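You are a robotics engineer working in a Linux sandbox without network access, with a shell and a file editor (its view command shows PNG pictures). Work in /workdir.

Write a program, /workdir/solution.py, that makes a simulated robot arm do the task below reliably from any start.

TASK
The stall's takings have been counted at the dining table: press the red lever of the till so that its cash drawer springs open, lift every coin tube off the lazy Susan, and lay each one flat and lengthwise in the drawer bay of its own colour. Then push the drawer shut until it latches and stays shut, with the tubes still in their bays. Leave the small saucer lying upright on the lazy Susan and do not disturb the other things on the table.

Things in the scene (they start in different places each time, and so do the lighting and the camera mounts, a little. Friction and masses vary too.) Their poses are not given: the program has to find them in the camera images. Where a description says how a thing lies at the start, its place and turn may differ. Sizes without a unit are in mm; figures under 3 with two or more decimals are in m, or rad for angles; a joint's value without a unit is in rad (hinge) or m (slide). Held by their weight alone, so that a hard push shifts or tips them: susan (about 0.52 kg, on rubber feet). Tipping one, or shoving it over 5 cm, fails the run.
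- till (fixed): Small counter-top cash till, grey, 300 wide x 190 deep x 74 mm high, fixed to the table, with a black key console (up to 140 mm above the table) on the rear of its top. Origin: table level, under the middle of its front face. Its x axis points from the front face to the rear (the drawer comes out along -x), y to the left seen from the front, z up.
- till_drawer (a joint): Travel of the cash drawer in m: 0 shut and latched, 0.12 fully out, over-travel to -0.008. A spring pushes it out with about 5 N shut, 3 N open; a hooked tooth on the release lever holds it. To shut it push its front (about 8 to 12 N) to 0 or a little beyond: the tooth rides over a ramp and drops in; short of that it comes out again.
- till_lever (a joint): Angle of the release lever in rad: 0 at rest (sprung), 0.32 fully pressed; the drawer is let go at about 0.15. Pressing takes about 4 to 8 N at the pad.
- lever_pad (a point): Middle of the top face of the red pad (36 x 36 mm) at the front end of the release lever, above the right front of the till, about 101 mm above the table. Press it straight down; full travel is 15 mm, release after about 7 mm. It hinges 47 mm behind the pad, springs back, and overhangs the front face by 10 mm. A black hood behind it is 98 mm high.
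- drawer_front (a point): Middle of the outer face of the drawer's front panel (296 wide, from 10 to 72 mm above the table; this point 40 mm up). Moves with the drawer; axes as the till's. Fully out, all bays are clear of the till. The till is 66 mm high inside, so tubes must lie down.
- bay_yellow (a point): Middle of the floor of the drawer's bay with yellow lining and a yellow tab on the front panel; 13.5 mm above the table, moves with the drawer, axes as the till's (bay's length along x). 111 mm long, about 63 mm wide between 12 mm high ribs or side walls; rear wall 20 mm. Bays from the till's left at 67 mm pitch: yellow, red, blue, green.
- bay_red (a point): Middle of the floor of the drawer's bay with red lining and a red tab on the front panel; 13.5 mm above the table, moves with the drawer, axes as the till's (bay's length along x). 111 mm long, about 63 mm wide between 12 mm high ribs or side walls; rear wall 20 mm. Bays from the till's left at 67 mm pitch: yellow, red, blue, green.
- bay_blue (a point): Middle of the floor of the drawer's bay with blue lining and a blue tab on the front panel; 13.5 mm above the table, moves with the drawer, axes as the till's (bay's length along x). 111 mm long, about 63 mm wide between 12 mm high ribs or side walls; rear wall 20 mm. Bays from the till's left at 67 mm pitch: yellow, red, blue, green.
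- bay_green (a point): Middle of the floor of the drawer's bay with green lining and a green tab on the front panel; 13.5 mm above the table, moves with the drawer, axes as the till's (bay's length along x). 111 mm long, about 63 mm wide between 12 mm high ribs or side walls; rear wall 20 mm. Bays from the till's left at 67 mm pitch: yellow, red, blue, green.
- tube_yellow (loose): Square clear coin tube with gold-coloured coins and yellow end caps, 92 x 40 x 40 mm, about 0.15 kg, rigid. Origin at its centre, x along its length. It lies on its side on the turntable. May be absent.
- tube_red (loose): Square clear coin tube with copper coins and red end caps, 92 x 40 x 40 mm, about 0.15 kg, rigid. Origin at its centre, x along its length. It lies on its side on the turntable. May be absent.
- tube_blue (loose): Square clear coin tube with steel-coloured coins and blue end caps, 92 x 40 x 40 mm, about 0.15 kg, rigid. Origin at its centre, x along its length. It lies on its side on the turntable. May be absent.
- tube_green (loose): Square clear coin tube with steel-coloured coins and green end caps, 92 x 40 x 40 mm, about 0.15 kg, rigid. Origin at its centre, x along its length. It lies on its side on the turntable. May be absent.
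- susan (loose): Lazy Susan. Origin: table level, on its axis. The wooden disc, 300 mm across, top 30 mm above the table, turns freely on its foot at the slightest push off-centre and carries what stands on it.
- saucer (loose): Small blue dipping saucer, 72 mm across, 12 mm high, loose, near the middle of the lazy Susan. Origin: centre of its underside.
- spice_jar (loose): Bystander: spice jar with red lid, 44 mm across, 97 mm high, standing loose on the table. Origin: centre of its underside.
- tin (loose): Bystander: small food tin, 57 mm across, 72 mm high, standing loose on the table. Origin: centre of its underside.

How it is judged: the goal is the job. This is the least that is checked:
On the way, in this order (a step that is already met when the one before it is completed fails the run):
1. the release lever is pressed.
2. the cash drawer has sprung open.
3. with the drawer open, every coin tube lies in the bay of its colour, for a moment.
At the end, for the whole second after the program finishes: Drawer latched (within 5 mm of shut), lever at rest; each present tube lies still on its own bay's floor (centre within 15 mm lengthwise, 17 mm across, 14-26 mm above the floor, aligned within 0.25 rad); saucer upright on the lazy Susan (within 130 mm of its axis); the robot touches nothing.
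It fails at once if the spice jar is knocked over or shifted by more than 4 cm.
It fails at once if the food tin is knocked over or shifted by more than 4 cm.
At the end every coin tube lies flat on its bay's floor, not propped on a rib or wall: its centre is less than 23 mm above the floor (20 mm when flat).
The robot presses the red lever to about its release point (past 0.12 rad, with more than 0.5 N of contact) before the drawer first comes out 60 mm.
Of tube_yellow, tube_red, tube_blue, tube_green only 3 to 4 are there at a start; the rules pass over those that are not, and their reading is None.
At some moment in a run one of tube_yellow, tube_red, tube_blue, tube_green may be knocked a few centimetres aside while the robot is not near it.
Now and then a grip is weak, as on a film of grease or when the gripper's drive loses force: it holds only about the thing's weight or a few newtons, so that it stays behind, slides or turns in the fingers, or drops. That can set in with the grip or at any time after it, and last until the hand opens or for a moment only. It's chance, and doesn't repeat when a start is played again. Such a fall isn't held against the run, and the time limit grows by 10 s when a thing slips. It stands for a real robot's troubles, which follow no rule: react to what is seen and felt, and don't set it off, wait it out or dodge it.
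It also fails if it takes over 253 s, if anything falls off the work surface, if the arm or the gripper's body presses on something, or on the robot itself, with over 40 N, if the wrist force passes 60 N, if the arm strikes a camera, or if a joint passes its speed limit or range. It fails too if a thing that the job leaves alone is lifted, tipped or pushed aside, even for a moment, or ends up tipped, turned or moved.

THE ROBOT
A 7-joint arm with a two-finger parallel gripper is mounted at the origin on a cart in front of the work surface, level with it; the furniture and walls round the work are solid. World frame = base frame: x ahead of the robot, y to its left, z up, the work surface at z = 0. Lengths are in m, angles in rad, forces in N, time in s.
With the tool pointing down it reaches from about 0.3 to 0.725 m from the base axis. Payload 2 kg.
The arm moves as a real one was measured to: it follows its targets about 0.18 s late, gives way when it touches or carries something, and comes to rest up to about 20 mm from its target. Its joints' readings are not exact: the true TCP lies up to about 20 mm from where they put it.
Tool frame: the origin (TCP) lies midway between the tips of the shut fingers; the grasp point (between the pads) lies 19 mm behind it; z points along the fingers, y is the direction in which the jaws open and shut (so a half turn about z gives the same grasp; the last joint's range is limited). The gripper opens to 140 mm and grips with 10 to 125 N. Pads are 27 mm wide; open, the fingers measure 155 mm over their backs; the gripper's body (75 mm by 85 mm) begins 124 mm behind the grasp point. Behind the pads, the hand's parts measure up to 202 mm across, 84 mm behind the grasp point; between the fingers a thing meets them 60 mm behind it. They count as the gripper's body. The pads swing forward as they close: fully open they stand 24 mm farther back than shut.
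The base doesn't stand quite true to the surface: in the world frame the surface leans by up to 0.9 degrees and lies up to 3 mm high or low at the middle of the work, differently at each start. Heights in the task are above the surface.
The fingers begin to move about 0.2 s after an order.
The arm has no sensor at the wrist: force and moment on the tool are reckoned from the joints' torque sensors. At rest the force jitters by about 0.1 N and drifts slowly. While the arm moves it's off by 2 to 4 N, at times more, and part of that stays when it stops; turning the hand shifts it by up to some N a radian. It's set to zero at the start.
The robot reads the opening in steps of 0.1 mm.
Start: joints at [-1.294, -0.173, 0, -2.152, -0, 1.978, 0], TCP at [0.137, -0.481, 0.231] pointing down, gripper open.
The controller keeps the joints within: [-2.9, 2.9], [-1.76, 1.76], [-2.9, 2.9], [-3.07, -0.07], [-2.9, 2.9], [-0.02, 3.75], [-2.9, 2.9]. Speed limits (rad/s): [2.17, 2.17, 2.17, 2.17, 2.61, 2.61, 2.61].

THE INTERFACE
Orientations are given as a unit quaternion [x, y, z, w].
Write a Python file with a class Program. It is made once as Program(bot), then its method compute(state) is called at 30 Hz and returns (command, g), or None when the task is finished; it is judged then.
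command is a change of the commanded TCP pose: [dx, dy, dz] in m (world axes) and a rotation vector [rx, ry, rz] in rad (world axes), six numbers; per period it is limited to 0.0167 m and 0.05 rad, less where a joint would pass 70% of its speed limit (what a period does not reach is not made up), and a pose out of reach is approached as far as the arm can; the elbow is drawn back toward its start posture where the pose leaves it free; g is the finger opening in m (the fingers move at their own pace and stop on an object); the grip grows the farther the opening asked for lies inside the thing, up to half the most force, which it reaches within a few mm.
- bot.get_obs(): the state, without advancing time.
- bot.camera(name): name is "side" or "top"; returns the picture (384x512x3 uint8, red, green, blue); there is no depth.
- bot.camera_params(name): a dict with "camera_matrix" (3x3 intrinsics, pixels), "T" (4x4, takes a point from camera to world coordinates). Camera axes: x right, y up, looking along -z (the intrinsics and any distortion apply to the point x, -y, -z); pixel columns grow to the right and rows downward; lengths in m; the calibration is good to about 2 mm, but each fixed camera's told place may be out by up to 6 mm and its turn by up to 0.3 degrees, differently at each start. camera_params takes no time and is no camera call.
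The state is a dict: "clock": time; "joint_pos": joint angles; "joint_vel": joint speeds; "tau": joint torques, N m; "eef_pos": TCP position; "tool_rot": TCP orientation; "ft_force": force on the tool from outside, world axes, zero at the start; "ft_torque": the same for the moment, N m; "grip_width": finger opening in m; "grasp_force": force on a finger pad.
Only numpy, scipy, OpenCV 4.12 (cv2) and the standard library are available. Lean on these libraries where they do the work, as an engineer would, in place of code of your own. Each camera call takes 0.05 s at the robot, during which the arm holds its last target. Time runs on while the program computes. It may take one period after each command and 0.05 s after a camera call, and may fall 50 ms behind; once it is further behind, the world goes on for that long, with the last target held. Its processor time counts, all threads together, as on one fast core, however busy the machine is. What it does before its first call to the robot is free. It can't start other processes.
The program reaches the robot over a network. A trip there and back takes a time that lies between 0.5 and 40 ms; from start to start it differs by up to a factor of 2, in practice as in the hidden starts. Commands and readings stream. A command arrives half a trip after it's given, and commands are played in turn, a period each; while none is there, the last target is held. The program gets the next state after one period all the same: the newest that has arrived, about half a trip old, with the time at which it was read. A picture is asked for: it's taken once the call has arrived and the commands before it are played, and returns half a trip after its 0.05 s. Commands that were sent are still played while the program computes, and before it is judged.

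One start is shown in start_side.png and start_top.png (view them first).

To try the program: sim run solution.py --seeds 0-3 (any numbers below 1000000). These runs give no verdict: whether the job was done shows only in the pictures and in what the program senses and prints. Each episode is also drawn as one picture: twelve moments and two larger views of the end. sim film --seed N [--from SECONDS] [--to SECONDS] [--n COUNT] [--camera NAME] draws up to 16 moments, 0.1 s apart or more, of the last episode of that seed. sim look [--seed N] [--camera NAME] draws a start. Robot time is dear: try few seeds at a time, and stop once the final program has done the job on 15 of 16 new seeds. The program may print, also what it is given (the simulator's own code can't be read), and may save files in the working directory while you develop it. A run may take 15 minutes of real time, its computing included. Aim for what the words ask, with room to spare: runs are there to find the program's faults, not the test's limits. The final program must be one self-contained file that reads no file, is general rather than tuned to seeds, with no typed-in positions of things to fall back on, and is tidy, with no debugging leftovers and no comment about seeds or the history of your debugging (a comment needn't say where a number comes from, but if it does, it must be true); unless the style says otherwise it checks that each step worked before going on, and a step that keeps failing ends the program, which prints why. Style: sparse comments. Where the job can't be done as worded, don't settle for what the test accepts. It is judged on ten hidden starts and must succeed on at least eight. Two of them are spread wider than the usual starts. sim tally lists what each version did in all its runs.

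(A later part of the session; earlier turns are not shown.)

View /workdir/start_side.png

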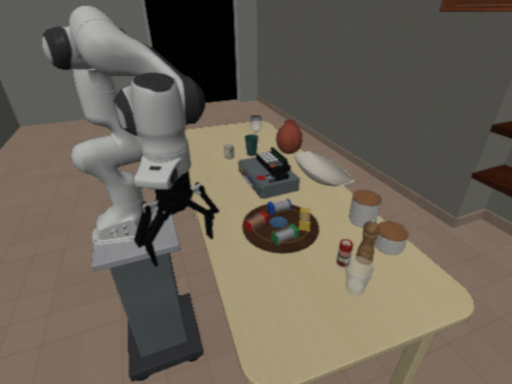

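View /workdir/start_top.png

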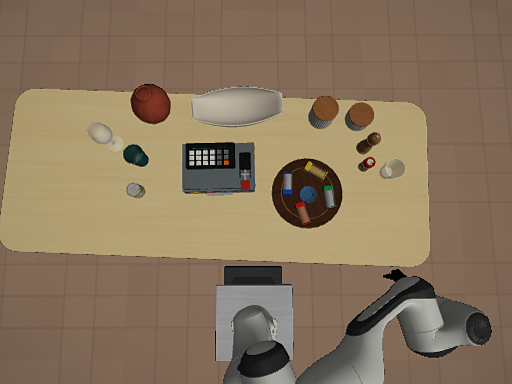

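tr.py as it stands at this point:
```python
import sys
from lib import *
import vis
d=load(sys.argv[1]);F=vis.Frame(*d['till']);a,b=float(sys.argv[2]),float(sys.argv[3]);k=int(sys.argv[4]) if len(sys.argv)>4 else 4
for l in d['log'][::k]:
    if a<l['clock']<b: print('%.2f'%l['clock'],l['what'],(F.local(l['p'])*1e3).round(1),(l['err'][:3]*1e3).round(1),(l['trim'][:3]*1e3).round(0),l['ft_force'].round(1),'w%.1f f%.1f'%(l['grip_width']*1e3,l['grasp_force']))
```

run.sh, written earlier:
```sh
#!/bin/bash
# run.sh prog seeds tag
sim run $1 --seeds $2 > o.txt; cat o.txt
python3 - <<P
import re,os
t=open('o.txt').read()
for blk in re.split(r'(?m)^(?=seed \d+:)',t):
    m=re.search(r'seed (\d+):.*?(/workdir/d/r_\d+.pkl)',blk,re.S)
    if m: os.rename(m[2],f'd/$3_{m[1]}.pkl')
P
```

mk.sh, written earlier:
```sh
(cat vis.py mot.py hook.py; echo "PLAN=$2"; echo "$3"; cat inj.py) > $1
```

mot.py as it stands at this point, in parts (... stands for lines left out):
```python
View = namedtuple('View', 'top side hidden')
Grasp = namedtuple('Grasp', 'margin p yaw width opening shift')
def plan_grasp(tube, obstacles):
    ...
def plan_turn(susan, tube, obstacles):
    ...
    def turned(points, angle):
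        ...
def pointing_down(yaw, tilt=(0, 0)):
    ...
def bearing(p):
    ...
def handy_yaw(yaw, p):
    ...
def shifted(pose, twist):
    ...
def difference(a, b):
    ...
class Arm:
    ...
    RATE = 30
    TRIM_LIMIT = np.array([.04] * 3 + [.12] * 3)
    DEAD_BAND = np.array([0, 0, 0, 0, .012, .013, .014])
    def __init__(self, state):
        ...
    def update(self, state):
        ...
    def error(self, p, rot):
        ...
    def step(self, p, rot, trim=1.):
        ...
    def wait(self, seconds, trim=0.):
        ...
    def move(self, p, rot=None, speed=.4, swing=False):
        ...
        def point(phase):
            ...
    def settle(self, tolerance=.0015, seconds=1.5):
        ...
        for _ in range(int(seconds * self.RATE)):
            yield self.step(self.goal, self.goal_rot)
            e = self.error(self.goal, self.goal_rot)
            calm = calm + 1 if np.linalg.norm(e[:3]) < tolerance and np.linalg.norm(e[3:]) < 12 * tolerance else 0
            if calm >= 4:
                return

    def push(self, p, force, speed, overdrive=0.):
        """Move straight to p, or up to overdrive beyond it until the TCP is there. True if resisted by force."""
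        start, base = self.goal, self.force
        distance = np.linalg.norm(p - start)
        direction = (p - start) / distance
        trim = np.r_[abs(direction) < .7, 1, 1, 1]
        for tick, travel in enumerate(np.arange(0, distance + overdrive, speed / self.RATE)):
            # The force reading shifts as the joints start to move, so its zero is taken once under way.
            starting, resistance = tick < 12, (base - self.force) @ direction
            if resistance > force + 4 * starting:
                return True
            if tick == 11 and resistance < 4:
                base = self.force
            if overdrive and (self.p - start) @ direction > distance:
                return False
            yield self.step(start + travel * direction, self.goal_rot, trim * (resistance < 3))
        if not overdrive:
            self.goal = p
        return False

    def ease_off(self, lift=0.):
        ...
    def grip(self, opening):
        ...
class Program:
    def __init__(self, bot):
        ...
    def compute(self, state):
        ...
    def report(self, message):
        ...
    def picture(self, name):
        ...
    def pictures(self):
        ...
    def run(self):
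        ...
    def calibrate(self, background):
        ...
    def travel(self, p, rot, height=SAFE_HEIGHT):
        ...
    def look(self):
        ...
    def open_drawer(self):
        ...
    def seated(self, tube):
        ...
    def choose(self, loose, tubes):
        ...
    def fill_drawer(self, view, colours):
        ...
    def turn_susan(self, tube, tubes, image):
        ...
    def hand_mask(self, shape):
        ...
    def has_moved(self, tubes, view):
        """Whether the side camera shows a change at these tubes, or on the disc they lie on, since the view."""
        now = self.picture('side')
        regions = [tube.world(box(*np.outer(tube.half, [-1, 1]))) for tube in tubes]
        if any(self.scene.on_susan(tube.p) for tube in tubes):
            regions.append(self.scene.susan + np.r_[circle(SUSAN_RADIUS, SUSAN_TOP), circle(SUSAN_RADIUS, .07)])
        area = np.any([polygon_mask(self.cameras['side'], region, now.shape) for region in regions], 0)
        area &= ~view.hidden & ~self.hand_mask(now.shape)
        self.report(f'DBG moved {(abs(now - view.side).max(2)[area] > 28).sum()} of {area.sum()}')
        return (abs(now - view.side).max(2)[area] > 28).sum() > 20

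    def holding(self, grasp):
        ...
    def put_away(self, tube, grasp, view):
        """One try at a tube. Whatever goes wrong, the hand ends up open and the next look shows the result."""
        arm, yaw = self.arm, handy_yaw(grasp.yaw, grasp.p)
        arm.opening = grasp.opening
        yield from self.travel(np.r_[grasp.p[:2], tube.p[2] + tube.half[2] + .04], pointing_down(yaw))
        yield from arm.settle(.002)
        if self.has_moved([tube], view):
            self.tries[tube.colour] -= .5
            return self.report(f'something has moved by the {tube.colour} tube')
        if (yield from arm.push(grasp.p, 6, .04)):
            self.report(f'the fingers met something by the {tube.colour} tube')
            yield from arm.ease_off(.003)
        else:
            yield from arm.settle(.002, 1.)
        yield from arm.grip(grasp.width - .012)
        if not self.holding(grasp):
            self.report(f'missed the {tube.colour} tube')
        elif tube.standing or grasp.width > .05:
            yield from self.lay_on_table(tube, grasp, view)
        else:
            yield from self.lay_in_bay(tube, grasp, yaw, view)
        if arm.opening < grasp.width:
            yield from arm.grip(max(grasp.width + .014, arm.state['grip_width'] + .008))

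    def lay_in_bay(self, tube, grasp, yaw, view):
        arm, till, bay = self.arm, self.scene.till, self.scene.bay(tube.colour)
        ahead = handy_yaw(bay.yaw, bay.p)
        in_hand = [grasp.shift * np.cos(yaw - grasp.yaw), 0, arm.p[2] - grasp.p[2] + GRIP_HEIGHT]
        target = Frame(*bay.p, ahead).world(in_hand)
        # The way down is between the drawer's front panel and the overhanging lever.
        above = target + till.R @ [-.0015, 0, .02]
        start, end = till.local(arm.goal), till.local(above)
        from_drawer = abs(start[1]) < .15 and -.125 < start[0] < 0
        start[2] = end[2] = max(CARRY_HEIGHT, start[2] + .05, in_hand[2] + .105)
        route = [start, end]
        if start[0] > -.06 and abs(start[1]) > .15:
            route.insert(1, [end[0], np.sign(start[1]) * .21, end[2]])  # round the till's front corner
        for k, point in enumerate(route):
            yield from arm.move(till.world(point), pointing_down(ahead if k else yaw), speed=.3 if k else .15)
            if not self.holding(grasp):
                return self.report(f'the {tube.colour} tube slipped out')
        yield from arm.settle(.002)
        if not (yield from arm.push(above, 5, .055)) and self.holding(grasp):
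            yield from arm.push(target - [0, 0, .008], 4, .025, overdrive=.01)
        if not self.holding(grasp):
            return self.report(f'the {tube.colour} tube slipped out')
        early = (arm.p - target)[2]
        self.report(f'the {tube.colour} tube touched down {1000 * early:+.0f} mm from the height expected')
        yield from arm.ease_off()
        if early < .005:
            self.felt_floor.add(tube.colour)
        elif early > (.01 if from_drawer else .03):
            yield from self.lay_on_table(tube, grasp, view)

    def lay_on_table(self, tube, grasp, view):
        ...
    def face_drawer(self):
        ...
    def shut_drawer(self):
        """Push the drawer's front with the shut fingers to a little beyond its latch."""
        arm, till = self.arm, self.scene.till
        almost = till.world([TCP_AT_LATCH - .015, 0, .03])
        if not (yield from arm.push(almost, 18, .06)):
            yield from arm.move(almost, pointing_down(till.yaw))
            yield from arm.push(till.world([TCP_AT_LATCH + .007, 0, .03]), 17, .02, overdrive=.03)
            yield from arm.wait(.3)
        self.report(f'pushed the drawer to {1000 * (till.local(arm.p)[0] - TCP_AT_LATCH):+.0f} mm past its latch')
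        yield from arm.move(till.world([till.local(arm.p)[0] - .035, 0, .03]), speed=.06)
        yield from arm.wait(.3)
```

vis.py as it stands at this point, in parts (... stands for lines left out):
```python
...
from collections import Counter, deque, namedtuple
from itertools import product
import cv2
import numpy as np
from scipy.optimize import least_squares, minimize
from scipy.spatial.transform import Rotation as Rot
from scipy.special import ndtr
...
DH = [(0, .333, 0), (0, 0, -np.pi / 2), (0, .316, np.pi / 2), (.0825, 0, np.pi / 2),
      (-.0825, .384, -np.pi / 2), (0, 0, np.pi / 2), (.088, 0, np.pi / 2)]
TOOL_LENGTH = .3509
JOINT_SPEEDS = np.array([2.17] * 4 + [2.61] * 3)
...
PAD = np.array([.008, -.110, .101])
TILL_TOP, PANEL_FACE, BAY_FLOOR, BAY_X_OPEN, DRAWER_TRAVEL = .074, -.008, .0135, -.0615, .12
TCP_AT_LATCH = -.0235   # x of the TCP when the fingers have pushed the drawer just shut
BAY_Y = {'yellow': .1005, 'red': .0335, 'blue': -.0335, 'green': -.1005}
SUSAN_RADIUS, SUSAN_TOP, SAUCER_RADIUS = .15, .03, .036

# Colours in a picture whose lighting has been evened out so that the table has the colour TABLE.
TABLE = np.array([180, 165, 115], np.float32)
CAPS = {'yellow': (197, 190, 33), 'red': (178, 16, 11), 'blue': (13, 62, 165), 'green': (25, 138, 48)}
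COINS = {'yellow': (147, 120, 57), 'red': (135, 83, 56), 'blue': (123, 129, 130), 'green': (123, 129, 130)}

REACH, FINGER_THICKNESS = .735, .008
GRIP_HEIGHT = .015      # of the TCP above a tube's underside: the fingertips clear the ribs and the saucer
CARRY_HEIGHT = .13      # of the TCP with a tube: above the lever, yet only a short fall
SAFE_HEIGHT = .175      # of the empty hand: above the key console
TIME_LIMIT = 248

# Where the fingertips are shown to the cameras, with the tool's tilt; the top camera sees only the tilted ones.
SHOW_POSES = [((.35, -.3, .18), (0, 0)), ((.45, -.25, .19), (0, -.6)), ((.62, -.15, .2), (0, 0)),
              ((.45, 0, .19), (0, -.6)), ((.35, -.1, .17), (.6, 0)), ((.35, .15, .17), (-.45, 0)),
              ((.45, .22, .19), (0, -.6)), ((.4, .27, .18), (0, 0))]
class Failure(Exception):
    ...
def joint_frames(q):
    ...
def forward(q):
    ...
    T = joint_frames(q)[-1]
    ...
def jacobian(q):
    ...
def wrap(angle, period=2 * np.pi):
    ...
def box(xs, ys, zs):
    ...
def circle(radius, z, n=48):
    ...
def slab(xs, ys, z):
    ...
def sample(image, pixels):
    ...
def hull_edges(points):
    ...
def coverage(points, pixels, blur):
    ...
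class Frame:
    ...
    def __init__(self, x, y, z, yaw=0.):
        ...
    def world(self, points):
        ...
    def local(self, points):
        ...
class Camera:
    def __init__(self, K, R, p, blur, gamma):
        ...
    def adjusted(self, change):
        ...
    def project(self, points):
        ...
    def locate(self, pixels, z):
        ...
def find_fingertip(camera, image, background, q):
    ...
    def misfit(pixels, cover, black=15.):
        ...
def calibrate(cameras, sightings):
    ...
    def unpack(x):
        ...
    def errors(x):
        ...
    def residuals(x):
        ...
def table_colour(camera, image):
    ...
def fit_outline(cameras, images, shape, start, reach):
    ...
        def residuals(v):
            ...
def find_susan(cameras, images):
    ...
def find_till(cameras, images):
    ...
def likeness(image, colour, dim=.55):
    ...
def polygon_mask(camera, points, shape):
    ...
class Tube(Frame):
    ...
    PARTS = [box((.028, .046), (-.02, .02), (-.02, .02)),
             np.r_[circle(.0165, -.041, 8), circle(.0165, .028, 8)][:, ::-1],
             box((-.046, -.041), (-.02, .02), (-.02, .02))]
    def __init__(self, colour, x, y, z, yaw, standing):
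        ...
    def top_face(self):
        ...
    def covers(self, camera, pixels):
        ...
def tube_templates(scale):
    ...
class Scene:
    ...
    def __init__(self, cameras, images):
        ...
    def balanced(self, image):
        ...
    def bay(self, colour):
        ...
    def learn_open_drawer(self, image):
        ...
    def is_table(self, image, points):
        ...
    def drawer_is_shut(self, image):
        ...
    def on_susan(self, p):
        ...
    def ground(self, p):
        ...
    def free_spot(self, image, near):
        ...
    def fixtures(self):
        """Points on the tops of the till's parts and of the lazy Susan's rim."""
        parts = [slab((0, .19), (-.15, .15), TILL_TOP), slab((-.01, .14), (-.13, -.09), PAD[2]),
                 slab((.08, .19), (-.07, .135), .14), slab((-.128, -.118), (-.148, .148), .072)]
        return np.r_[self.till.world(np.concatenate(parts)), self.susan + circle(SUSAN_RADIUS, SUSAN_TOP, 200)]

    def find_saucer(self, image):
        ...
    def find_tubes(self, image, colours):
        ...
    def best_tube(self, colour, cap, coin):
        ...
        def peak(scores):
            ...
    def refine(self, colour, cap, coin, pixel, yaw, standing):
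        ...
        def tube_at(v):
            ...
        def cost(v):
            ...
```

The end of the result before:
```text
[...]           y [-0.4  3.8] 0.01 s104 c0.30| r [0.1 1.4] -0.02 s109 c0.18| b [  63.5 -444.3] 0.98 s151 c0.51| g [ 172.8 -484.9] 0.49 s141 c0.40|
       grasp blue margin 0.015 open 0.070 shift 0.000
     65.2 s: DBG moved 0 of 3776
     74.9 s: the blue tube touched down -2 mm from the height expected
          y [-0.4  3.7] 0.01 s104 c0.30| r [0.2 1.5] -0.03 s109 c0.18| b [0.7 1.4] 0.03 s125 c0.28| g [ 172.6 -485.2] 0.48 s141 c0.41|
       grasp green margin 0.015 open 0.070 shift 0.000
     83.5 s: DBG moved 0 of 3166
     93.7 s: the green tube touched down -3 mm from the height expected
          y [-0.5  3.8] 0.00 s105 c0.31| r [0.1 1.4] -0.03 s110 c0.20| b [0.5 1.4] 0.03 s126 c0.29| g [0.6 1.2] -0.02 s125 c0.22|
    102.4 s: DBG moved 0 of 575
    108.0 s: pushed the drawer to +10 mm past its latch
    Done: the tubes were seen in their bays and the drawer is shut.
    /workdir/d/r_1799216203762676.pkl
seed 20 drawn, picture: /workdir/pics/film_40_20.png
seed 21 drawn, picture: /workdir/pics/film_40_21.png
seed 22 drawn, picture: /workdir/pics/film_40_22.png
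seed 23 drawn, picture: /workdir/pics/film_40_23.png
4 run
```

```bash
cd /workdir; bash mk.sh i1.py "[None,None,('drop',-.06,-.06,.9,.118)]" ""
bash mk.sh i2.py "[('drop',-.085,.0335,0,.1),None,('off',.016,0),None,None,('off',-.018,0)]" ""
./run.sh i1.py 9 i1 | grep -v DBG; ./run.sh i2.py 19 i2| grep -v DBG
```

```text
seed 9: stopped at 90.15 s: the force at the wrist passed 60 N (90.15 s, 2.78 s of it while the program computed)
  peaks (forces smoothed over 0.04 s; joint_speed as a share of its limit): {'wrist_N': 60.1, 'joint_speed': 0.66}
  printed:
          y [ 87.  244.4] -1.48 s110 c0.44| r [-15.4 449.5] 1.54 s132 c0.29| b [ 69.7 512.7] 1.29 s143 c0.38|
     14.1 s: tubes to put away: yellow, red, blue
          y [ 86.6 244.3] -1.48 s111 c0.44| r [-15.8 449.3] 1.54 s133 c0.29| b [ 69.1 512.7] 1.29 s143 c0.38|
       grasp blue margin 0.015 open 0.070 shift 0.000
     39.1 s: the blue tube touched down -0 mm from the height expected
          y [ 86.  243.9] -1.47 s111 c0.44| r [-15.  450.4] 1.53 s131 c0.30| b [-10.8   9.2] 0.01 s123 c0.23|
       grasp blue margin 0.015 open 0.070 shift 0.000
     55.6 s: the blue tube touched down -0 mm from the height expected
          y [ 85.9 243.9] -1.48 s111 c0.44| r [-15.2 450.4] 1.53 s131 c0.30| b [-1.1  0.2] -0.03 s129 c0.30|
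       grasp red margin 0.015 open 0.070 shift 0.000
      INJECT ('drop', -0.06, -0.06, 0.9, 0.118) red
          y [ 84.  242.4] -1.51 s111 c0.43| r [ -16.8 -225.8] -1.00 s100 c0.14| b [-0.8  1.6] -0.01 s130 c0.31|
       grasp red margin 0.015 open 0.070 shift 0.000
     88.9 s: the red tube touched down -5 mm from the height expected
seed 9 drawn, picture: /workdir/pics/film_41_9.png
1 run
seed 19: ran (118.62 s, 3.99 s of it while the program computed)
  peaks (forces smoothed over 0.04 s; joint_speed as a share of its limit): {'wrist_N': 19.35, 'joint_speed': 0.62}
  printed:
          y [135.3 310.6] -1.53 s99 c0.21| r [ 51.7 273.9] 0.54 s121 c0.23| b [144.3 291.4] 1.43 s128 c0.29|
     13.8 s: tubes to put away: yellow, red, blue
          y [202.2 260.9] 0.38 s95 c0.21| r [ 77.9 371.9] -0.69 s121 c0.22| b [ 33.6 354.8] 0.20 s131 c0.31|
       grasp blue margin 0.015 open 0.070 shift 0.000
      INJECT ('drop', -0.085, 0.0335, 0, 0.1) blue
          y [202.1 260.8] 0.37 s97 c0.22| r [ 78.  372.3] -0.69 s123 c0.24| b [-5.7 67.6] 0.02 s137 c0.49|
       grasp blue margin 0.015 open 0.070 shift 0.000
     49.3 s: the blue tube touched down -0 mm from the height expected
          y [202.1 260.8] 0.37 s97 c0.22| r [ 78.1 372.2] -0.69 s122 c0.24| b [ 1.2 -0.1] -0.03 s124 c0.25|
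       grasp red margin 0.015 open 0.070 shift 0.000
      INJECT ('off', 0.016, 0) red
     65.1 s: the red tube touched down +19 mm from the height expected
          y [202.9 258.8] 0.34 s99 c0.26| r [ 8.5 -2.4] 0.04 s140 c0.58| b [ 1.2 -0.1] -0.03 s125 c0.26|
       grasp red margin 0.008 open 0.062 shift 0.000
     80.6 s: the red tube touched down -1 mm from the height expected
          y [202.9 258.9] 0.34 s99 c0.26| r [5.5 2. ] 0.03 s117 c0.20| b [ 1.2 -0.1] -0.04 s124 c0.26|
       grasp yellow margin 0.015 open 0.070 shift 0.000
     98.7 s: the yellow tube touched down +1 mm from the height expected
          y [-2.7  0.3] 0.01 s110 c0.36| r [5.7 2.1] 0.03 s117 c0.19| b [ 1.3 -0.1] -0.03 s125 c0.26|
    111.8 s: pushed the drawer to +2 mm past its latch
    Done: the tubes were seen in their bays and the drawer is shut.
    /workdir/d/r_1799216510247016.pkl
seed 19 drawn, picture: /workdir/pics/film_42_19.png
1 run
```

```bash
cd /workdir; sim film --seed 9 --from 87.5 --to 90.2 --n 12 --camera side; sim film --seed 9 --from 38.5 --to 43.5 --n 12 --camera top; ls -t pics | head -3
```

View /workdir/pics/film_41_9.png

```text
picture: /workdir/pics/part_3_9.png
picture: /workdir/pics/part_4_9.png
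part_4_9.png
part_3_9.png
film_42_19.png
```

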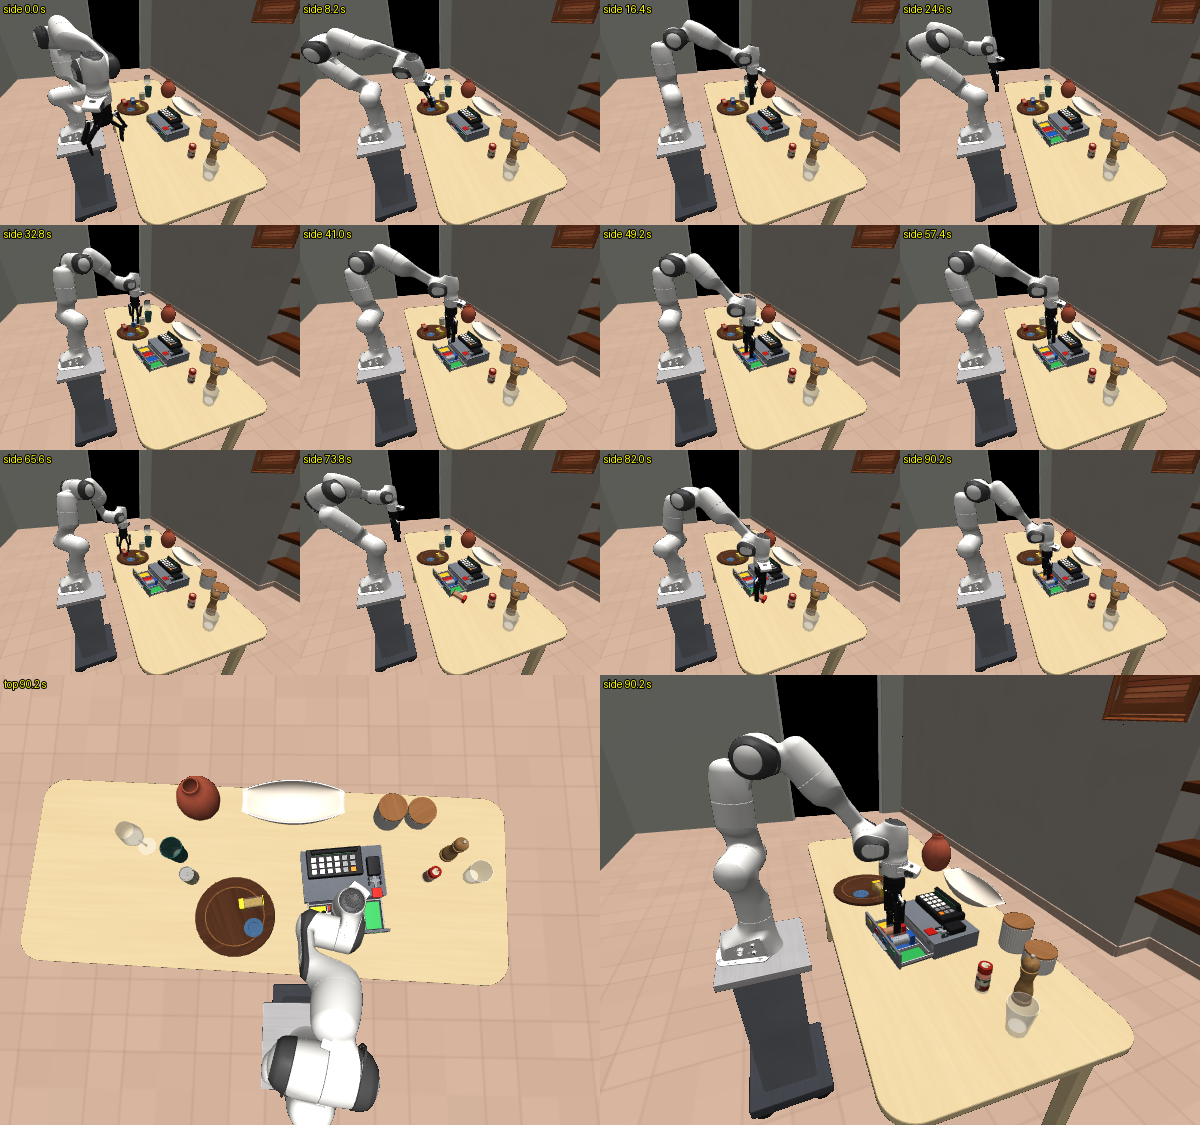

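View /workdir/pics/part_4_9.png

```bash
cd /workdir; python3 tr.py b_21 38 41.5 3; python3 tr.py i2_19 105 114 6
```

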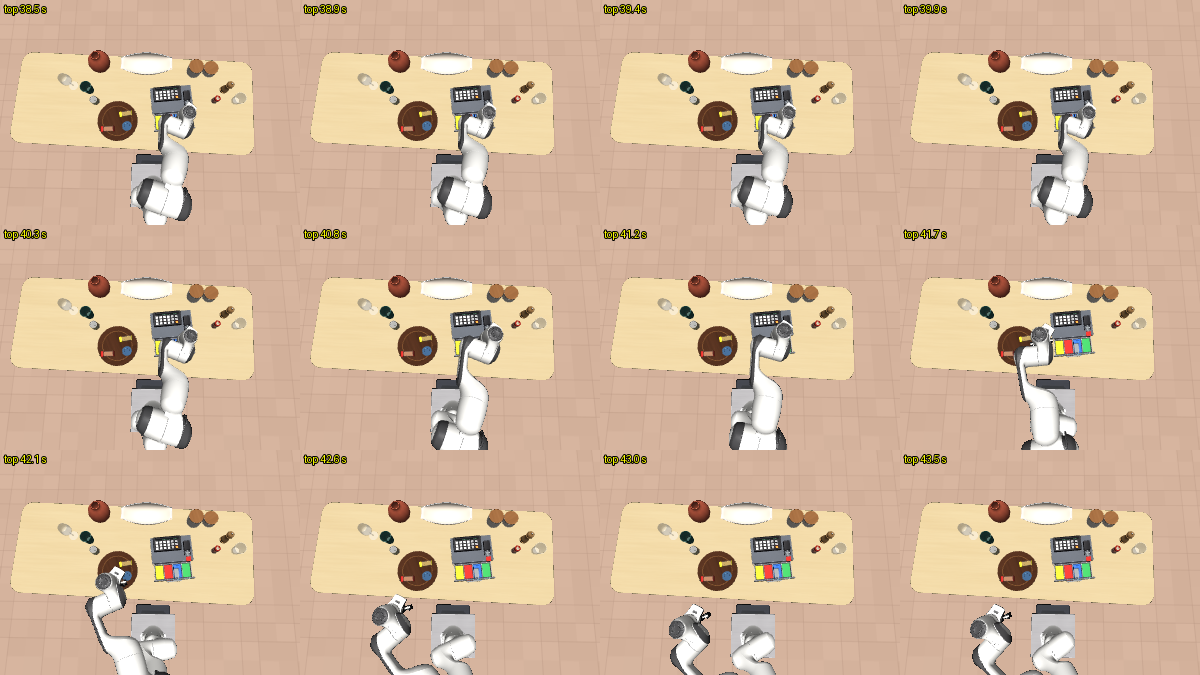

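```text
38.08 lay_in_bay/push [-62.3 100.3  36.3] [  0.1   0.2 -11.3] [10. -1. 13.] [0.2 0.5 0.1] w37.5 f63.4
38.17 lay_in_bay/push [-62.1 100.3  33.7] [ -0.1   0.2 -11.2] [10. -1. 13.] [ 1.3  1.2 -0.9] w37.5 f63.4
38.27 lay_in_bay/push [-61.8 100.2  31.2] [ -0.2   0.2 -11.2] [10. -1. 13.] [ 1.1  0.3 -1.8] w37.5 f63.4
38.38 lay_in_bay/push [-61.6 100.2  28.7] [ -0.3   0.3 -11.2] [10. -1. 13.] [ 2.   0.7 -2.8] w37.5 f63.4
38.48 lay_in_bay/push [-61.3 100.2  26.2] [ -0.5   0.3 -11.2] [10. -0. 13.] [ 1.1  0.7 -2. ] w37.5 f63.4
38.58 ease_off/wait [-60.9 100.3  25.9] [-0.8  0.1  0. ] [10. -0. 13.] [0.8 0.3 4. ] w37.5 f63.9
38.67 ease_off/wait [-60.8 100.3  25.9] [-0.8  0.1  0. ] [10. -0. 13.] [0.4 0.2 4.5] w37.5 f63.9
38.77 ease_off/wait [-60.7 100.4  26.1] [-0.9 -0.1 -0.2] [10. -0. 13.] [1.7 0.7 0.9] w37.5 f63.6
38.88 grip/wait [-60.7 100.4  26.1] [-0.9 -0.  -0.2] [10. -0. 13.] [1.5 0.5 0.9] w37.5 f63.6
38.98 grip/wait [-60.7 100.3  26.1] [-0.9  0.  -0.2] [10. -0. 13.] [1.5 0.5 1.4] w37.5 f63.6
39.08 grip/wait [-60.8 100.3  26.1] [-0.9  0.1 -0.1] [10. -0. 13.] [1.6 0.4 1.9] w37.5 f63.6
39.17 grip/wait [-60.7 100.1  26. ] [-0.9  0.2 -0.1] [10. -0. 13.] [2.1 0.3 0.8] w53.3 f0.0
39.27 grip/wait [-60.7 100.   26. ] [-1.   0.4 -0. ] [10. -0. 13.] [2.  0.3 0.1] w54.0 f0.0
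39.38 travel/move [-60.7  99.9  25.9] [-1.   0.4  5.6] [10. -0. 13.] [ 2.  -0.3 -0. ] w54.0 f0.0
39.48 travel/move [-60.8 100.   25.9] [-0.9  0.3 20.3] [10. -0. 13.] [ 2.1 -0.2 -0.2] w54.0 f0.0
39.58 travel/move [-60.7 100.9  27.1] [-0.9 -0.6 40.1] [10. -0. 13.] [ 1.4  0.1 -1.7] w54.0 f0.0
39.67 travel/move [-61.1 101.4  33.6] [-0.4 -1.  57.9] [10. -0. 13.] [ 1.4  0.2 -2.3] w54.0 f0.0
39.77 travel/move [-61.  101.6  48.9] [-0.5 -1.2 67.3] [10. -0. 13.] [0.4 2.4 0.1] w54.0 f0.0
39.88 travel/move [-60.  102.1  72.3] [-1.3 -1.9 66. ] [10. -0. 13.] [ 1.3  0.9 -1.9] w54.0 f0.0
39.98 travel/move [-59.2 102.7  99.9] [-2.  -2.6 55. ] [10. -0. 13.] [ 2.4  0.9 -0.2] w54.0 f0.0
40.08 travel/move [-59.2 103.2 127. ] [-2.  -3.1 36.2] [10. -0. 13.] [ 0.7 -0.2  0.8] w54.0 f0.0
40.17 travel/move [-59.7 103.5 149.1] [-0.8 -5.  14.5] [10. -0. 13.] [-0.4  0.4  1.1] w54.0 f0.0
40.27 travel/move [-60.1 103.7 162.8] [  2.9 -14.    1.1] [10. -0. 13.] [ 0.5 -0.7  2.2] w54.0 f0.0
40.38 travel/move [-59.8 102.8 167.3] [  7.8 -29.   -2.7] [10. -0. 13.] [-0.6  0.1  0.5] w54.0 f0.0
40.48 travel/move [-57.6  97.8 167.3] [ 11.5 -46.7  -1.9] [10. -0. 13.] [-1.3  2.5  1.5] w54.0 f0.0
40.58 travel/move [-52.9  86.7 167.2] [ 11.9 -64.7  -0.8] [10. -0. 13.] [-0.9  2.2  0.2] w54.0 f0.0
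40.67 travel/move [-46.   68.1 167.3] [  8.3 -80.8   0.4] [10. -0. 13.] [-0.   1.9 -0.1] w54.0 f0.0
40.77 travel/move [-39.5  41.1 167.5] [  1.8 -93.    1.7] [10. -0. 13.] [ 1.9  3.  -0.3] w54.0 f0.0
40.88 travel/move [-35.2   6.8 168.2] [  -6.5 -101.1    2.5] [10. -0. 13.] [2.3 1.7 0.9] w54.0 f0.0
40.98 travel/move [-34.  -32.7 169.7] [ -16.1 -106.2    2.7] [10. -0. 13.] [0.6 2.5 0.3] w54.0 f0.0
41.08 travel/move [-36.7 -75.1 171.9] [ -26.4 -109.     2.3] [10. -0. 13.] [2.  3.4 0.1] w54.0 f0.0
41.17 travel/move [ -43.6 -118.9  174.3] [ -37.2 -110.     1.8] [10. -0. 13.] [1.7 1.3 1.2] w54.0 f0.0
41.27 travel/move [ -54.7 -163.3  176.8] [ -48.5 -108.7    1.3] [10. -0. 13.] [ 2.   0.8 -0.4] w54.0 f0.0
41.38 travel/move [ -70.2 -208.7  179.3] [ -59.7 -103.9    0.8] [10. -0. 13.] [ 1.5  1.6 -0.9] w54.0 f0.0
41.48 travel/move [ -90.3 -252.9  181.6] [-70.1 -96.4   0.5] [10. -0. 13.] [ 2.6  1.5 -0.2] w54.0 f0.0
105.18 travel/move [-163.8    5.3   74.4] [ -8.4  -4.  -40.6] [ 3. -6. 25.] [ 0.2  1.5 -2.6] w0.0 f0.0
105.38 face_drawer/settle [-166.     5.3   47.6] [ -6.2  -4.4 -17.6] [ 2. -6. 23.] [-0.7  1.2 -1.6] w0.0 f0.0
105.58 face_drawer/settle [-168.6    3.5   37.4] [-3.4 -3.  -7.4] [-1. -8. 20.] [-1.3  0.2 -0.5] w0.0 f0.0
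105.78 face_drawer/settle [-169.7    2.4   35. ] [-2.1 -2.1 -5. ] [-2. -9. 17.] [-0.1  0.8  0.4] w0.0 f0.0
105.98 face_drawer/settle [-169.7    0.9   33.4] [-1.9 -0.6 -3.4] [ -3. -10.  15.] [-0.7  1.5 -0.7] w0.0 f0.0
106.18 shut_drawer/push [-170.3   -0.3   31.3] [-1.2  0.5 -1.3] [ -4. -10.  13.] [ 0.5  2.  -0.5] w0.0 f0.0
106.45 shut_drawer/push [-170.6   -0.8   29.6] [11.1 -0.9  0.4] [ -4. -10.  13.] [ 0.5  2.6 -0.3] w0.0 f0.0
106.65 shut_drawer/push [-165.9   -1.8   28.2] [18.5 -1.1  1.8] [-4. -9. 14.] [ 0.1  1.9 -1.8] w0.0 f0.0
106.85 shut_drawer/push [-156.1   -2.    29.2] [20.6 -1.2  0.8] [-4. -9. 15.] [-1.   3.2 -1.9] w0.0 f0.0
107.05 shut_drawer/push [-145.3   -1.4   29.6] [21.7 -1.9  0.4] [-4. -9. 15.] [-5.7  2.4  5.6] w-0.0 f2.8
107.25 shut_drawer/push [-135.1   -1.3   29.8] [23.5 -2.3  0.2] [-4. -9. 15.] [-4.   2.2  3.2] w-0.0 f2.3
107.45 shut_drawer/push [-124.    -1.3   29.9] [24.4 -2.5  0.1] [-4. -9. 15.] [-3.7  0.8  3.5] w0.0 f2.4
107.65 shut_drawer/push [-111.9   -1.4   30. ] [24.3 -2.4 -0. ] [-4. -9. 15.] [-4.8  1.4  2.5] w0.0 f2.6
107.85 shut_drawer/push [-99.7  -1.5  30.1] [24.2 -2.3 -0.1] [-4. -9. 15.] [-5.   1.3  4.2] w0.0 f2.7
108.05 shut_drawer/push [-87.7  -1.6  30.2] [24.1 -2.2 -0.2] [-4. -9. 15.] [-5.3  0.2  4.7] w0.0 f2.9
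108.25 shut_drawer/push [-76.4  -1.6  30.2] [24.8 -2.2 -0.2] [-4. -9. 15.] [-4.8  0.6  4.7] w0.0 f2.9
108.45 shut_drawer/push [-68.2  -1.7  30.5] [28.6 -2.8 -0.5] [-4. -9. 15.] [-4.6  0.3  5. ] w0.0 f3.0
108.65 shut_drawer/move [-58.8  -1.9  30.8] [20.4 -1.3 -0.8] [-4. -9. 15.] [-2.9  2.2  4.3] w-0.0 f2.8
108.85 shut_drawer/move [-45.3  -1.9  28.8] [7.  0.8 1.2] [-4. -9. 15.] [-6.6  2.9  6.8] w-0.0 f3.6
109.05 shut_drawer/push [-41.9  -1.8  24.1] [6.9 0.7 5.9] [-4. -8. 17.] [-3.4  3.   2.4] w-0.0 f2.1
109.25 shut_drawer/push [-43.4  -1.7  23.7] [12.3 -0.2  6.3] [-4. -8. 20.] [-5.3  1.6 -0.5] w0.0 f2.1
109.45 shut_drawer/push [-43.1  -1.8  23.8] [16.  -0.7  6.2] [-4. -8. 23.] [-6.3  1.7 -1. ] w0.0 f2.7
109.65 shut_drawer/push [-42.8  -1.8  23.8] [19.7 -1.2  6.2] [-4. -8. 26.] [-7.6  1.9 -2.6] w0.0 f3.0
109.85 shut_drawer/push [-42.3  -1.9  23.8] [23.1 -1.7  6.2] [-4. -8. 29.] [-7.9  2.  -4.4] w-0.0 f3.2
110.05 shut_drawer/push [-41.   -1.9  23.8] [25.9 -2.1  6.2] [-4. -9. 32.] [-7.6  2.5 -6.7] w-0.0 f3.2
110.25 shut_drawer/push [-40.6  -2.   23.9] [29.4 -2.6  6.1] [ -4. -10.  35.] [-7.4  3.2 -8. ] w-0.0 f3.2
110.45 shut_drawer/push [-40.5  -1.8  23.9] [33.3 -3.4  6.1] [ -4. -11.  38.] [-7.2  3.9 -8.4] w-0.0 f3.2
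110.65 shut_drawer/push [-40.4  -1.7  24.1] [37.1 -4.1  5.9] [ -4. -13.  40.] [-7.4  4.9 -8.7] w-0.0 f3.2
110.85 shut_drawer/push [-37.1  -2.   25.2] [37.8 -3.9  4.8] [ -4. -13.  40.] [ -8.1   4.4 -10.9] w-0.0 f3.5
111.05 shut_drawer/push [-34.6  -2.   26.1] [39.3 -4.1  3.9] [ -4. -15.  40.] [-7.1  3.8 -8.5] w-0.0 f3.6
111.25 shut_drawer/push [-33.2  -2.3  26.9] [41.9 -4.3  3.1] [ -4. -16.  40.] [-7.1  4.8 -8.6] w-0.0 f3.7
111.45 shut_drawer/push [-31.5  -2.5  27.4] [44.2 -4.4  2.6] [ -4. -18.  40.] [-7.6  5.2 -8.5] w-0.0 f3.9
111.65 shut_drawer/wait [-27.3  -2.7  27.5] [40.7 -3.7  2.5] [ -4. -19.  40.] [-6.4  5.1 -8.4] w-0.0 f3.4
111.85 shut_drawer/move [-20.9  -3.6  29.3] [34.2 -1.8  0.7] [ -4. -19.  40.] [-4.9  3.9 -6.4] w-0.0 f2.7
112.05 shut_drawer/move [-17.1  -4.6  31.4] [26.6  0.5 -1.4] [ -4. -19.  40.] [-6.   4.4 -6.5] w-0.0 f2.7
112.25 shut_drawer/move [-17.   -4.7  31.5] [18.8  1.8 -1.5] [ -4. -19.  40.] [-6.2  4.2 -6.9] w-0.0 f2.6
112.45 shut_drawer/move [-17.1  -4.7  31.4] [ 8.5  3.5 -1.4] [ -4. -19.  40.] [-5.2  4.3 -6.5] w-0.0 f2.3
112.65 shut_drawer/move [-18.8  -5.7  32.8] [-1.2  5.9 -2.8] [ -4. -19.  40.] [-3.1  4.1 -5.4] w-0.0 f1.9
112.85 shut_drawer/move [-23.   -7.6  36.9] [-8.4  9.  -6.9] [ -4. -19.  40.] [-0.7  2.  -2.9] w-0.0 f0.4
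113.05 shut_drawer/move [-25.6 -10.   44.8] [-16.   12.7 -14.8] [ -4. -19.  40.] [-0.2 -0.2 -0.2] w-0.0 f0.0
113.25 shut_drawer/move [-36.   -9.9  46.8] [-14.   12.2 -16.8] [ -4. -19.  40.] [-1.2  1.2 -0.6] w-0.0 f0.0
113.45 shut_drawer/move [-45.7  -9.4  46.7] [ -9.   10.9 -16.7] [ -4. -19.  40.] [-0.2  1.6 -0.8] w-0.0 f0.0
113.65 shut_drawer/wait [-51.6  -9.3  47.2] [ -3.8  10.  -17.2] [ -4. -19.  40.] [ 0.1  1.4 -2. ] w-0.0 f0.0
113.85 shut_drawer/wait [-53.3  -9.3  47.8] [ -2.2   9.7 -17.8] [ -4. -19.  40.] [ 0.3  1.6 -0.8] w-0.0 f0.0
```

```bash
cd /workdir; python3 - <<'E'
t=open('mot.py').read()
def R(a,b):
    global t
    assert a in t,a
    t=t.replace(a,b)
R("def push(self, p, force, speed, overdrive=0.):","def push(self, p, force, speed, overdrive=0., trim=1.):")
R("trim = np.r_[abs(direction) < .7, 1, 1, 1]","trim = trim * np.r_[abs(direction) < .7, 1, 1, 1]")
R("""        if not self.holding(grasp):
            self.report(f'missed the {tube.colour} tube')
        elif""","""        if not self.holding(grasp):
            self.report(f'missed the {tube.colour} tube')
        elif (yield from arm.push(arm.goal + [0, 0, .025], 10, .05, trim=0)):
            self.report(f'the {tube.colour} tube is caught on something')
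            yield from arm.ease_off()
        elif""")
R("""        if arm.opening < grasp.width:
            yield from arm.grip(max(grasp.width + .014, arm.state['grip_width'] + .008))
""","""        if arm.opening < grasp.width:
            yield from self.let_go(grasp)

    def let_go(self, grasp):
        \"\"\"Open only a little until the fingertips are clear: between two ribs they would wedge.\"\"\"
        arm = self.arm
        yield from arm.grip(max(grasp.width + .0055, arm.state['grip_width'] + .003))
        if (yield from arm.push(arm.goal + [0, 0, .02], 8, .04, trim=0)):
            yield from arm.ease_off()
            yield from arm.grip(arm.opening - .004)
            yield from arm.push(arm.goal + [0, 0, .02], 15, .03, trim=0)
        yield from arm.grip(arm.opening + .01)
""")
R("max(CARRY_HEIGHT, start[2] + .05, in_hand[2] + .105)","max(CARRY_HEIGHT, start[2] + .025, in_hand[2] + .105)")
R("in_hand = [grasp.shift * np.cos(yaw - grasp.yaw), 0, arm.p[2] - grasp.p[2] + GRIP_HEIGHT]\n        target = Frame(*bay.p, ahead).world(in_hand)","target = Frame(*bay.p, ahead).world(in_hand)")
R("def lay_in_bay(self, tube, grasp, yaw, view):\n","def lay_in_bay(self, tube, grasp, in_hand, view):\n")
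R("lay_in_bay(tube, grasp, yaw, view)","lay_in_bay(tube, grasp, in_hand, view)")
R("pointing_down(ahead if k else yaw)","pointing_down(ahead) if k else None")
R("        yield from arm.grip(grasp.width - .012)\n","""        yield from arm.grip(grasp.width - .012)
        # Where the TCP is from the middle of the tube's underside, along the hand's heading.
        in_hand = [grasp.shift * np.cos(yaw - grasp.yaw), 0, arm.p[2] - grasp.p[2] + GRIP_HEIGHT]
""")
R("""            yield from arm.move(almost, pointing_down(till.yaw))
""","")
R("17, .02, overdrive=.03)","17, .02, overdrive=.05, trim=0)")
R("        self.report(f'DBG moved {(abs(now - view.side).max(2)[area] > 28).sum()} of {area.sum()}')\n","")
open('mot.py','w').write(t)
t=open('vis.py').read()
R("GRIP_HEIGHT = .015 ","GRIP_HEIGHT = .018 ")
R("CARRY_HEIGHT = .13 ","CARRY_HEIGHT = .133")
R("slab((-.128, -.118), (-.148, .148), .072)]","slab((-.128, -.118), (-.148, .148), .072),\n                 slab((-.12, 0), (-.137, .137), BAY_FLOOR + .011)]")
open('vis.py','w').write(t)
E
bash mk.sh i1.py "[None,None,('drop',-.06,-.06,.9,.118)]" ""
bash mk.sh i2.py "[None,('drop',-.06,.0,1.2,.11),None,('off',-.018,0)]" "GRIP_HEIGHT=.018"
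bash mk.sh i3.py "[]" "GRIP_HEIGHT=.006"
./run.sh i1.py 9 i1; ./run.sh i2.py 19 i2;./run.sh i3.py 15 i3
```

```text
seed 9: ran (131.53 s, 3.98 s of it while the program computed)
  peaks (forces smoothed over 0.04 s; joint_speed as a share of its limit): {'wrist_N': 16.62, 'joint_speed': 0.66}
  printed:
          y [ 87.  244.4] -1.48 s110 c0.44| r [-15.4 449.5] 1.54 s132 c0.29| b [ 69.7 512.7] 1.29 s143 c0.38|
     14.1 s: tubes to put away: yellow, red, blue
          y [ 86.6 244.3] -1.48 s111 c0.44| r [-15.9 449.5] 1.54 s133 c0.29| b [ 69.2 512.7] 1.29 s143 c0.38|
       grasp blue margin 0.015 open 0.070 shift 0.000
     39.4 s: the blue tube touched down -0 mm from the height expected
          y [ 85.9 243.8] -1.49 s109 c0.43| r [-14.8 450.5] 1.53 s127 c0.27| b [-10.8   9.3] 0.01 s122 c0.21|
       grasp blue margin 0.015 open 0.070 shift 0.000
     56.8 s: the blue tube touched down -0 mm from the height expected
          y [ 85.7 243.7] -1.49 s109 c0.43| r [-14.8 450.5] 1.53 s127 c0.27| b [-0.9  0.3] -0.02 s130 c0.32|
       grasp red margin 0.015 open 0.070 shift 0.000
      INJECT ('drop', -0.06, -0.06, 0.9, 0.118) red
          y [ 84.  242.3] -1.52 s111 c0.44| r [  12.9 -143. ] 0.28 s65 c0.09| b [-1.   0.8] -0.00 s132 c0.33|
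       grasp red margin 0.013 open 0.068 shift 0.000
     91.6 s: the red tube touched down -1 mm from the height expected
          y [ 83.9 242.4] -1.52 s112 c0.44| r [ 3.  -1.4] -0.09 s137 c0.56| b [-1.   0.8] -0.02 s132 c0.32|
       grasp yellow margin 0.015 open 0.070 shift 0.000
    110.3 s: the yellow tube touched down +1 mm from the height expected
          y [-1.5  0.1] 0.02 s104 c0.39| r [ 2.7 -1.4] -0.09 s136 c0.55| b [-1.1  0.9] -0.00 s132 c0.34|
    124.6 s: pushed the drawer to +10 mm past its latch
    Done: the tubes were seen in their bays and the drawer is shut.
    /workdir/d/r_1799216774083722.pkl
seed 9 drawn, picture: /workdir/pics/film_43_9.png
1 run
seed 19: ran (134.46 s, 4.03 s of it while the program computed)
  peaks (forces smoothed over 0.04 s; joint_speed as a share of its limit): {'wrist_N': 22.01, 'joint_speed': 0.62}
  printed:
          y [135.3 310.6] -1.53 s99 c0.21| r [ 51.7 273.9] 0.54 s121 c0.23| b [144.3 291.4] 1.43 s128 c0.29|
     13.8 s: tubes to put away: yellow, red, blue
          y [202.3 261. ] 0.38 s95 c0.21| r [ 77.9 371.9] -0.69 s121 c0.22| b [ 33.6 354.8] 0.20 s131 c0.31|
       grasp blue margin 0.015 open 0.070 shift 0.000
     38.0 s: the blue tube touched down -0 mm from the height expected
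          y [202.4 260.6] 0.37 s96 c0.22| r [ 78.3 372.5] -0.69 s123 c0.25| b [ 0.6 -0.4] -0.01 s123 c0.25|
       grasp red margin 0.015 open 0.070 shift 0.000
      INJECT ('drop', -0.06, 0.0, 1.2, 0.11) red
          y [203.1 259. ] 0.34 s99 c0.27| r [-10.7  -6.5] 0.98 s130 c0.68| b [ 0.3 -3.6] 0.03 s117 c0.24|
       grasp red margin 0.015 open 0.070 shift -0.024
     70.6 s: the red tube touched down +0 mm from the height expected
          y [203. 259.] 0.34 s99 c0.27| r [-6.3  1.3] 0.03 s121 c0.26| b [ 1.  -5.2] 0.00 s124 c0.26|
       grasp yellow margin 0.015 open 0.070 shift 0.000
      INJECT ('off', -0.018, 0) yellow
     87.2 s: the yellow tube touched down +56 mm from the height expected
     87.5 s: moving the yellow tube to a free spot
          y [-108.5  321.3] -1.39 s131 c0.51| r [-6.2  1.3] 0.03 s120 c0.25| b [ 0.8 -5.2] -0.01 s125 c0.26|
       grasp yellow margin 0.015 open 0.070 shift 0.000
    112.5 s: the yellow tube touched down +1 mm from the height expected
          y [-0.7  0.2] -0.03 s113 c0.40| r [-6.4  1.3] 0.03 s120 c0.26| b [ 0.6 -5. ] -0.00 s125 c0.26|
    127.1 s: pushed the drawer to +1 mm past its latch
    Done: the tubes were seen in their bays and the drawer is shut.
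    /workdir/d/r_1799216952175101.pkl
seed 19 drawn, picture: /workdir/pics/film_44_19.png
1 run
seed 15: ran (121.12 s, 3.42 s of it while the program computed)
  peaks (forces smoothed over 0.04 s; joint_speed as a share of its limit): {'wrist_N': 15.87, 'joint_speed': 0.61}
  printed:
          y [ 257.3 -555.1] -0.87 s103 c0.33| r [ 336.9 -572.9] 1.31 s128 c0.34| b [ 262.  -592.4] -0.23 s132 c0.23|
     14.0 s: tubes to put away: yellow, red, blue
          y [ 257.8 -555.1] -0.87 s105 c0.33| r [ 337.5 -573. ] 1.30 s130 c0.34| b [ 262.6 -592.2] -0.23 s131 c0.22|
       grasp yellow margin 0.015 open 0.070 shift 0.000
     39.4 s: the yellow tube touched down -1 mm from the height expected
          y [-2.7  3. ] -0.06 s108 c0.37| r [ 303.7 -511.7] -0.98 s128 c0.27| b [ 379.5 -528.6] 0.59 s132 c0.28|
       grasp red margin 0.015 open 0.070 shift 0.000
     61.4 s: the red tube touched down -2 mm from the height expected
          y [-2.9  3. ] -0.06 s109 c0.38| r [-1.4  2.3] -0.05 s125 c0.31| b [ 379.8 -529.8] 0.58 s133 c0.27|
     67.2 s: turning the lazy Susan to reach the blue tube
          y [-2.7  3. ] -0.06 s108 c0.37| r [-1.4  2.4] -0.05 s125 c0.31| b [ 307.1 -394.7] -1.28 s139 c0.34|
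       grasp blue margin 0.015 open 0.070 shift 0.000
     98.0 s: the blue tube touched down -3 mm from the height expected
          y [-2.8  2.9] -0.06 s108 c0.38| r [-1.6  2.5] -0.05 s125 c0.31| b [0.3 1. ] -0.04 s133 c0.31|
    113.6 s: pushed the drawer to +9 mm past its latch
    Done: the tubes were seen in their bays and the drawer is shut.
    /workdir/d/r_1799217111999616.pkl
seed 15 drawn, picture: /workdir/pics/film_45_15.png
1 run
```

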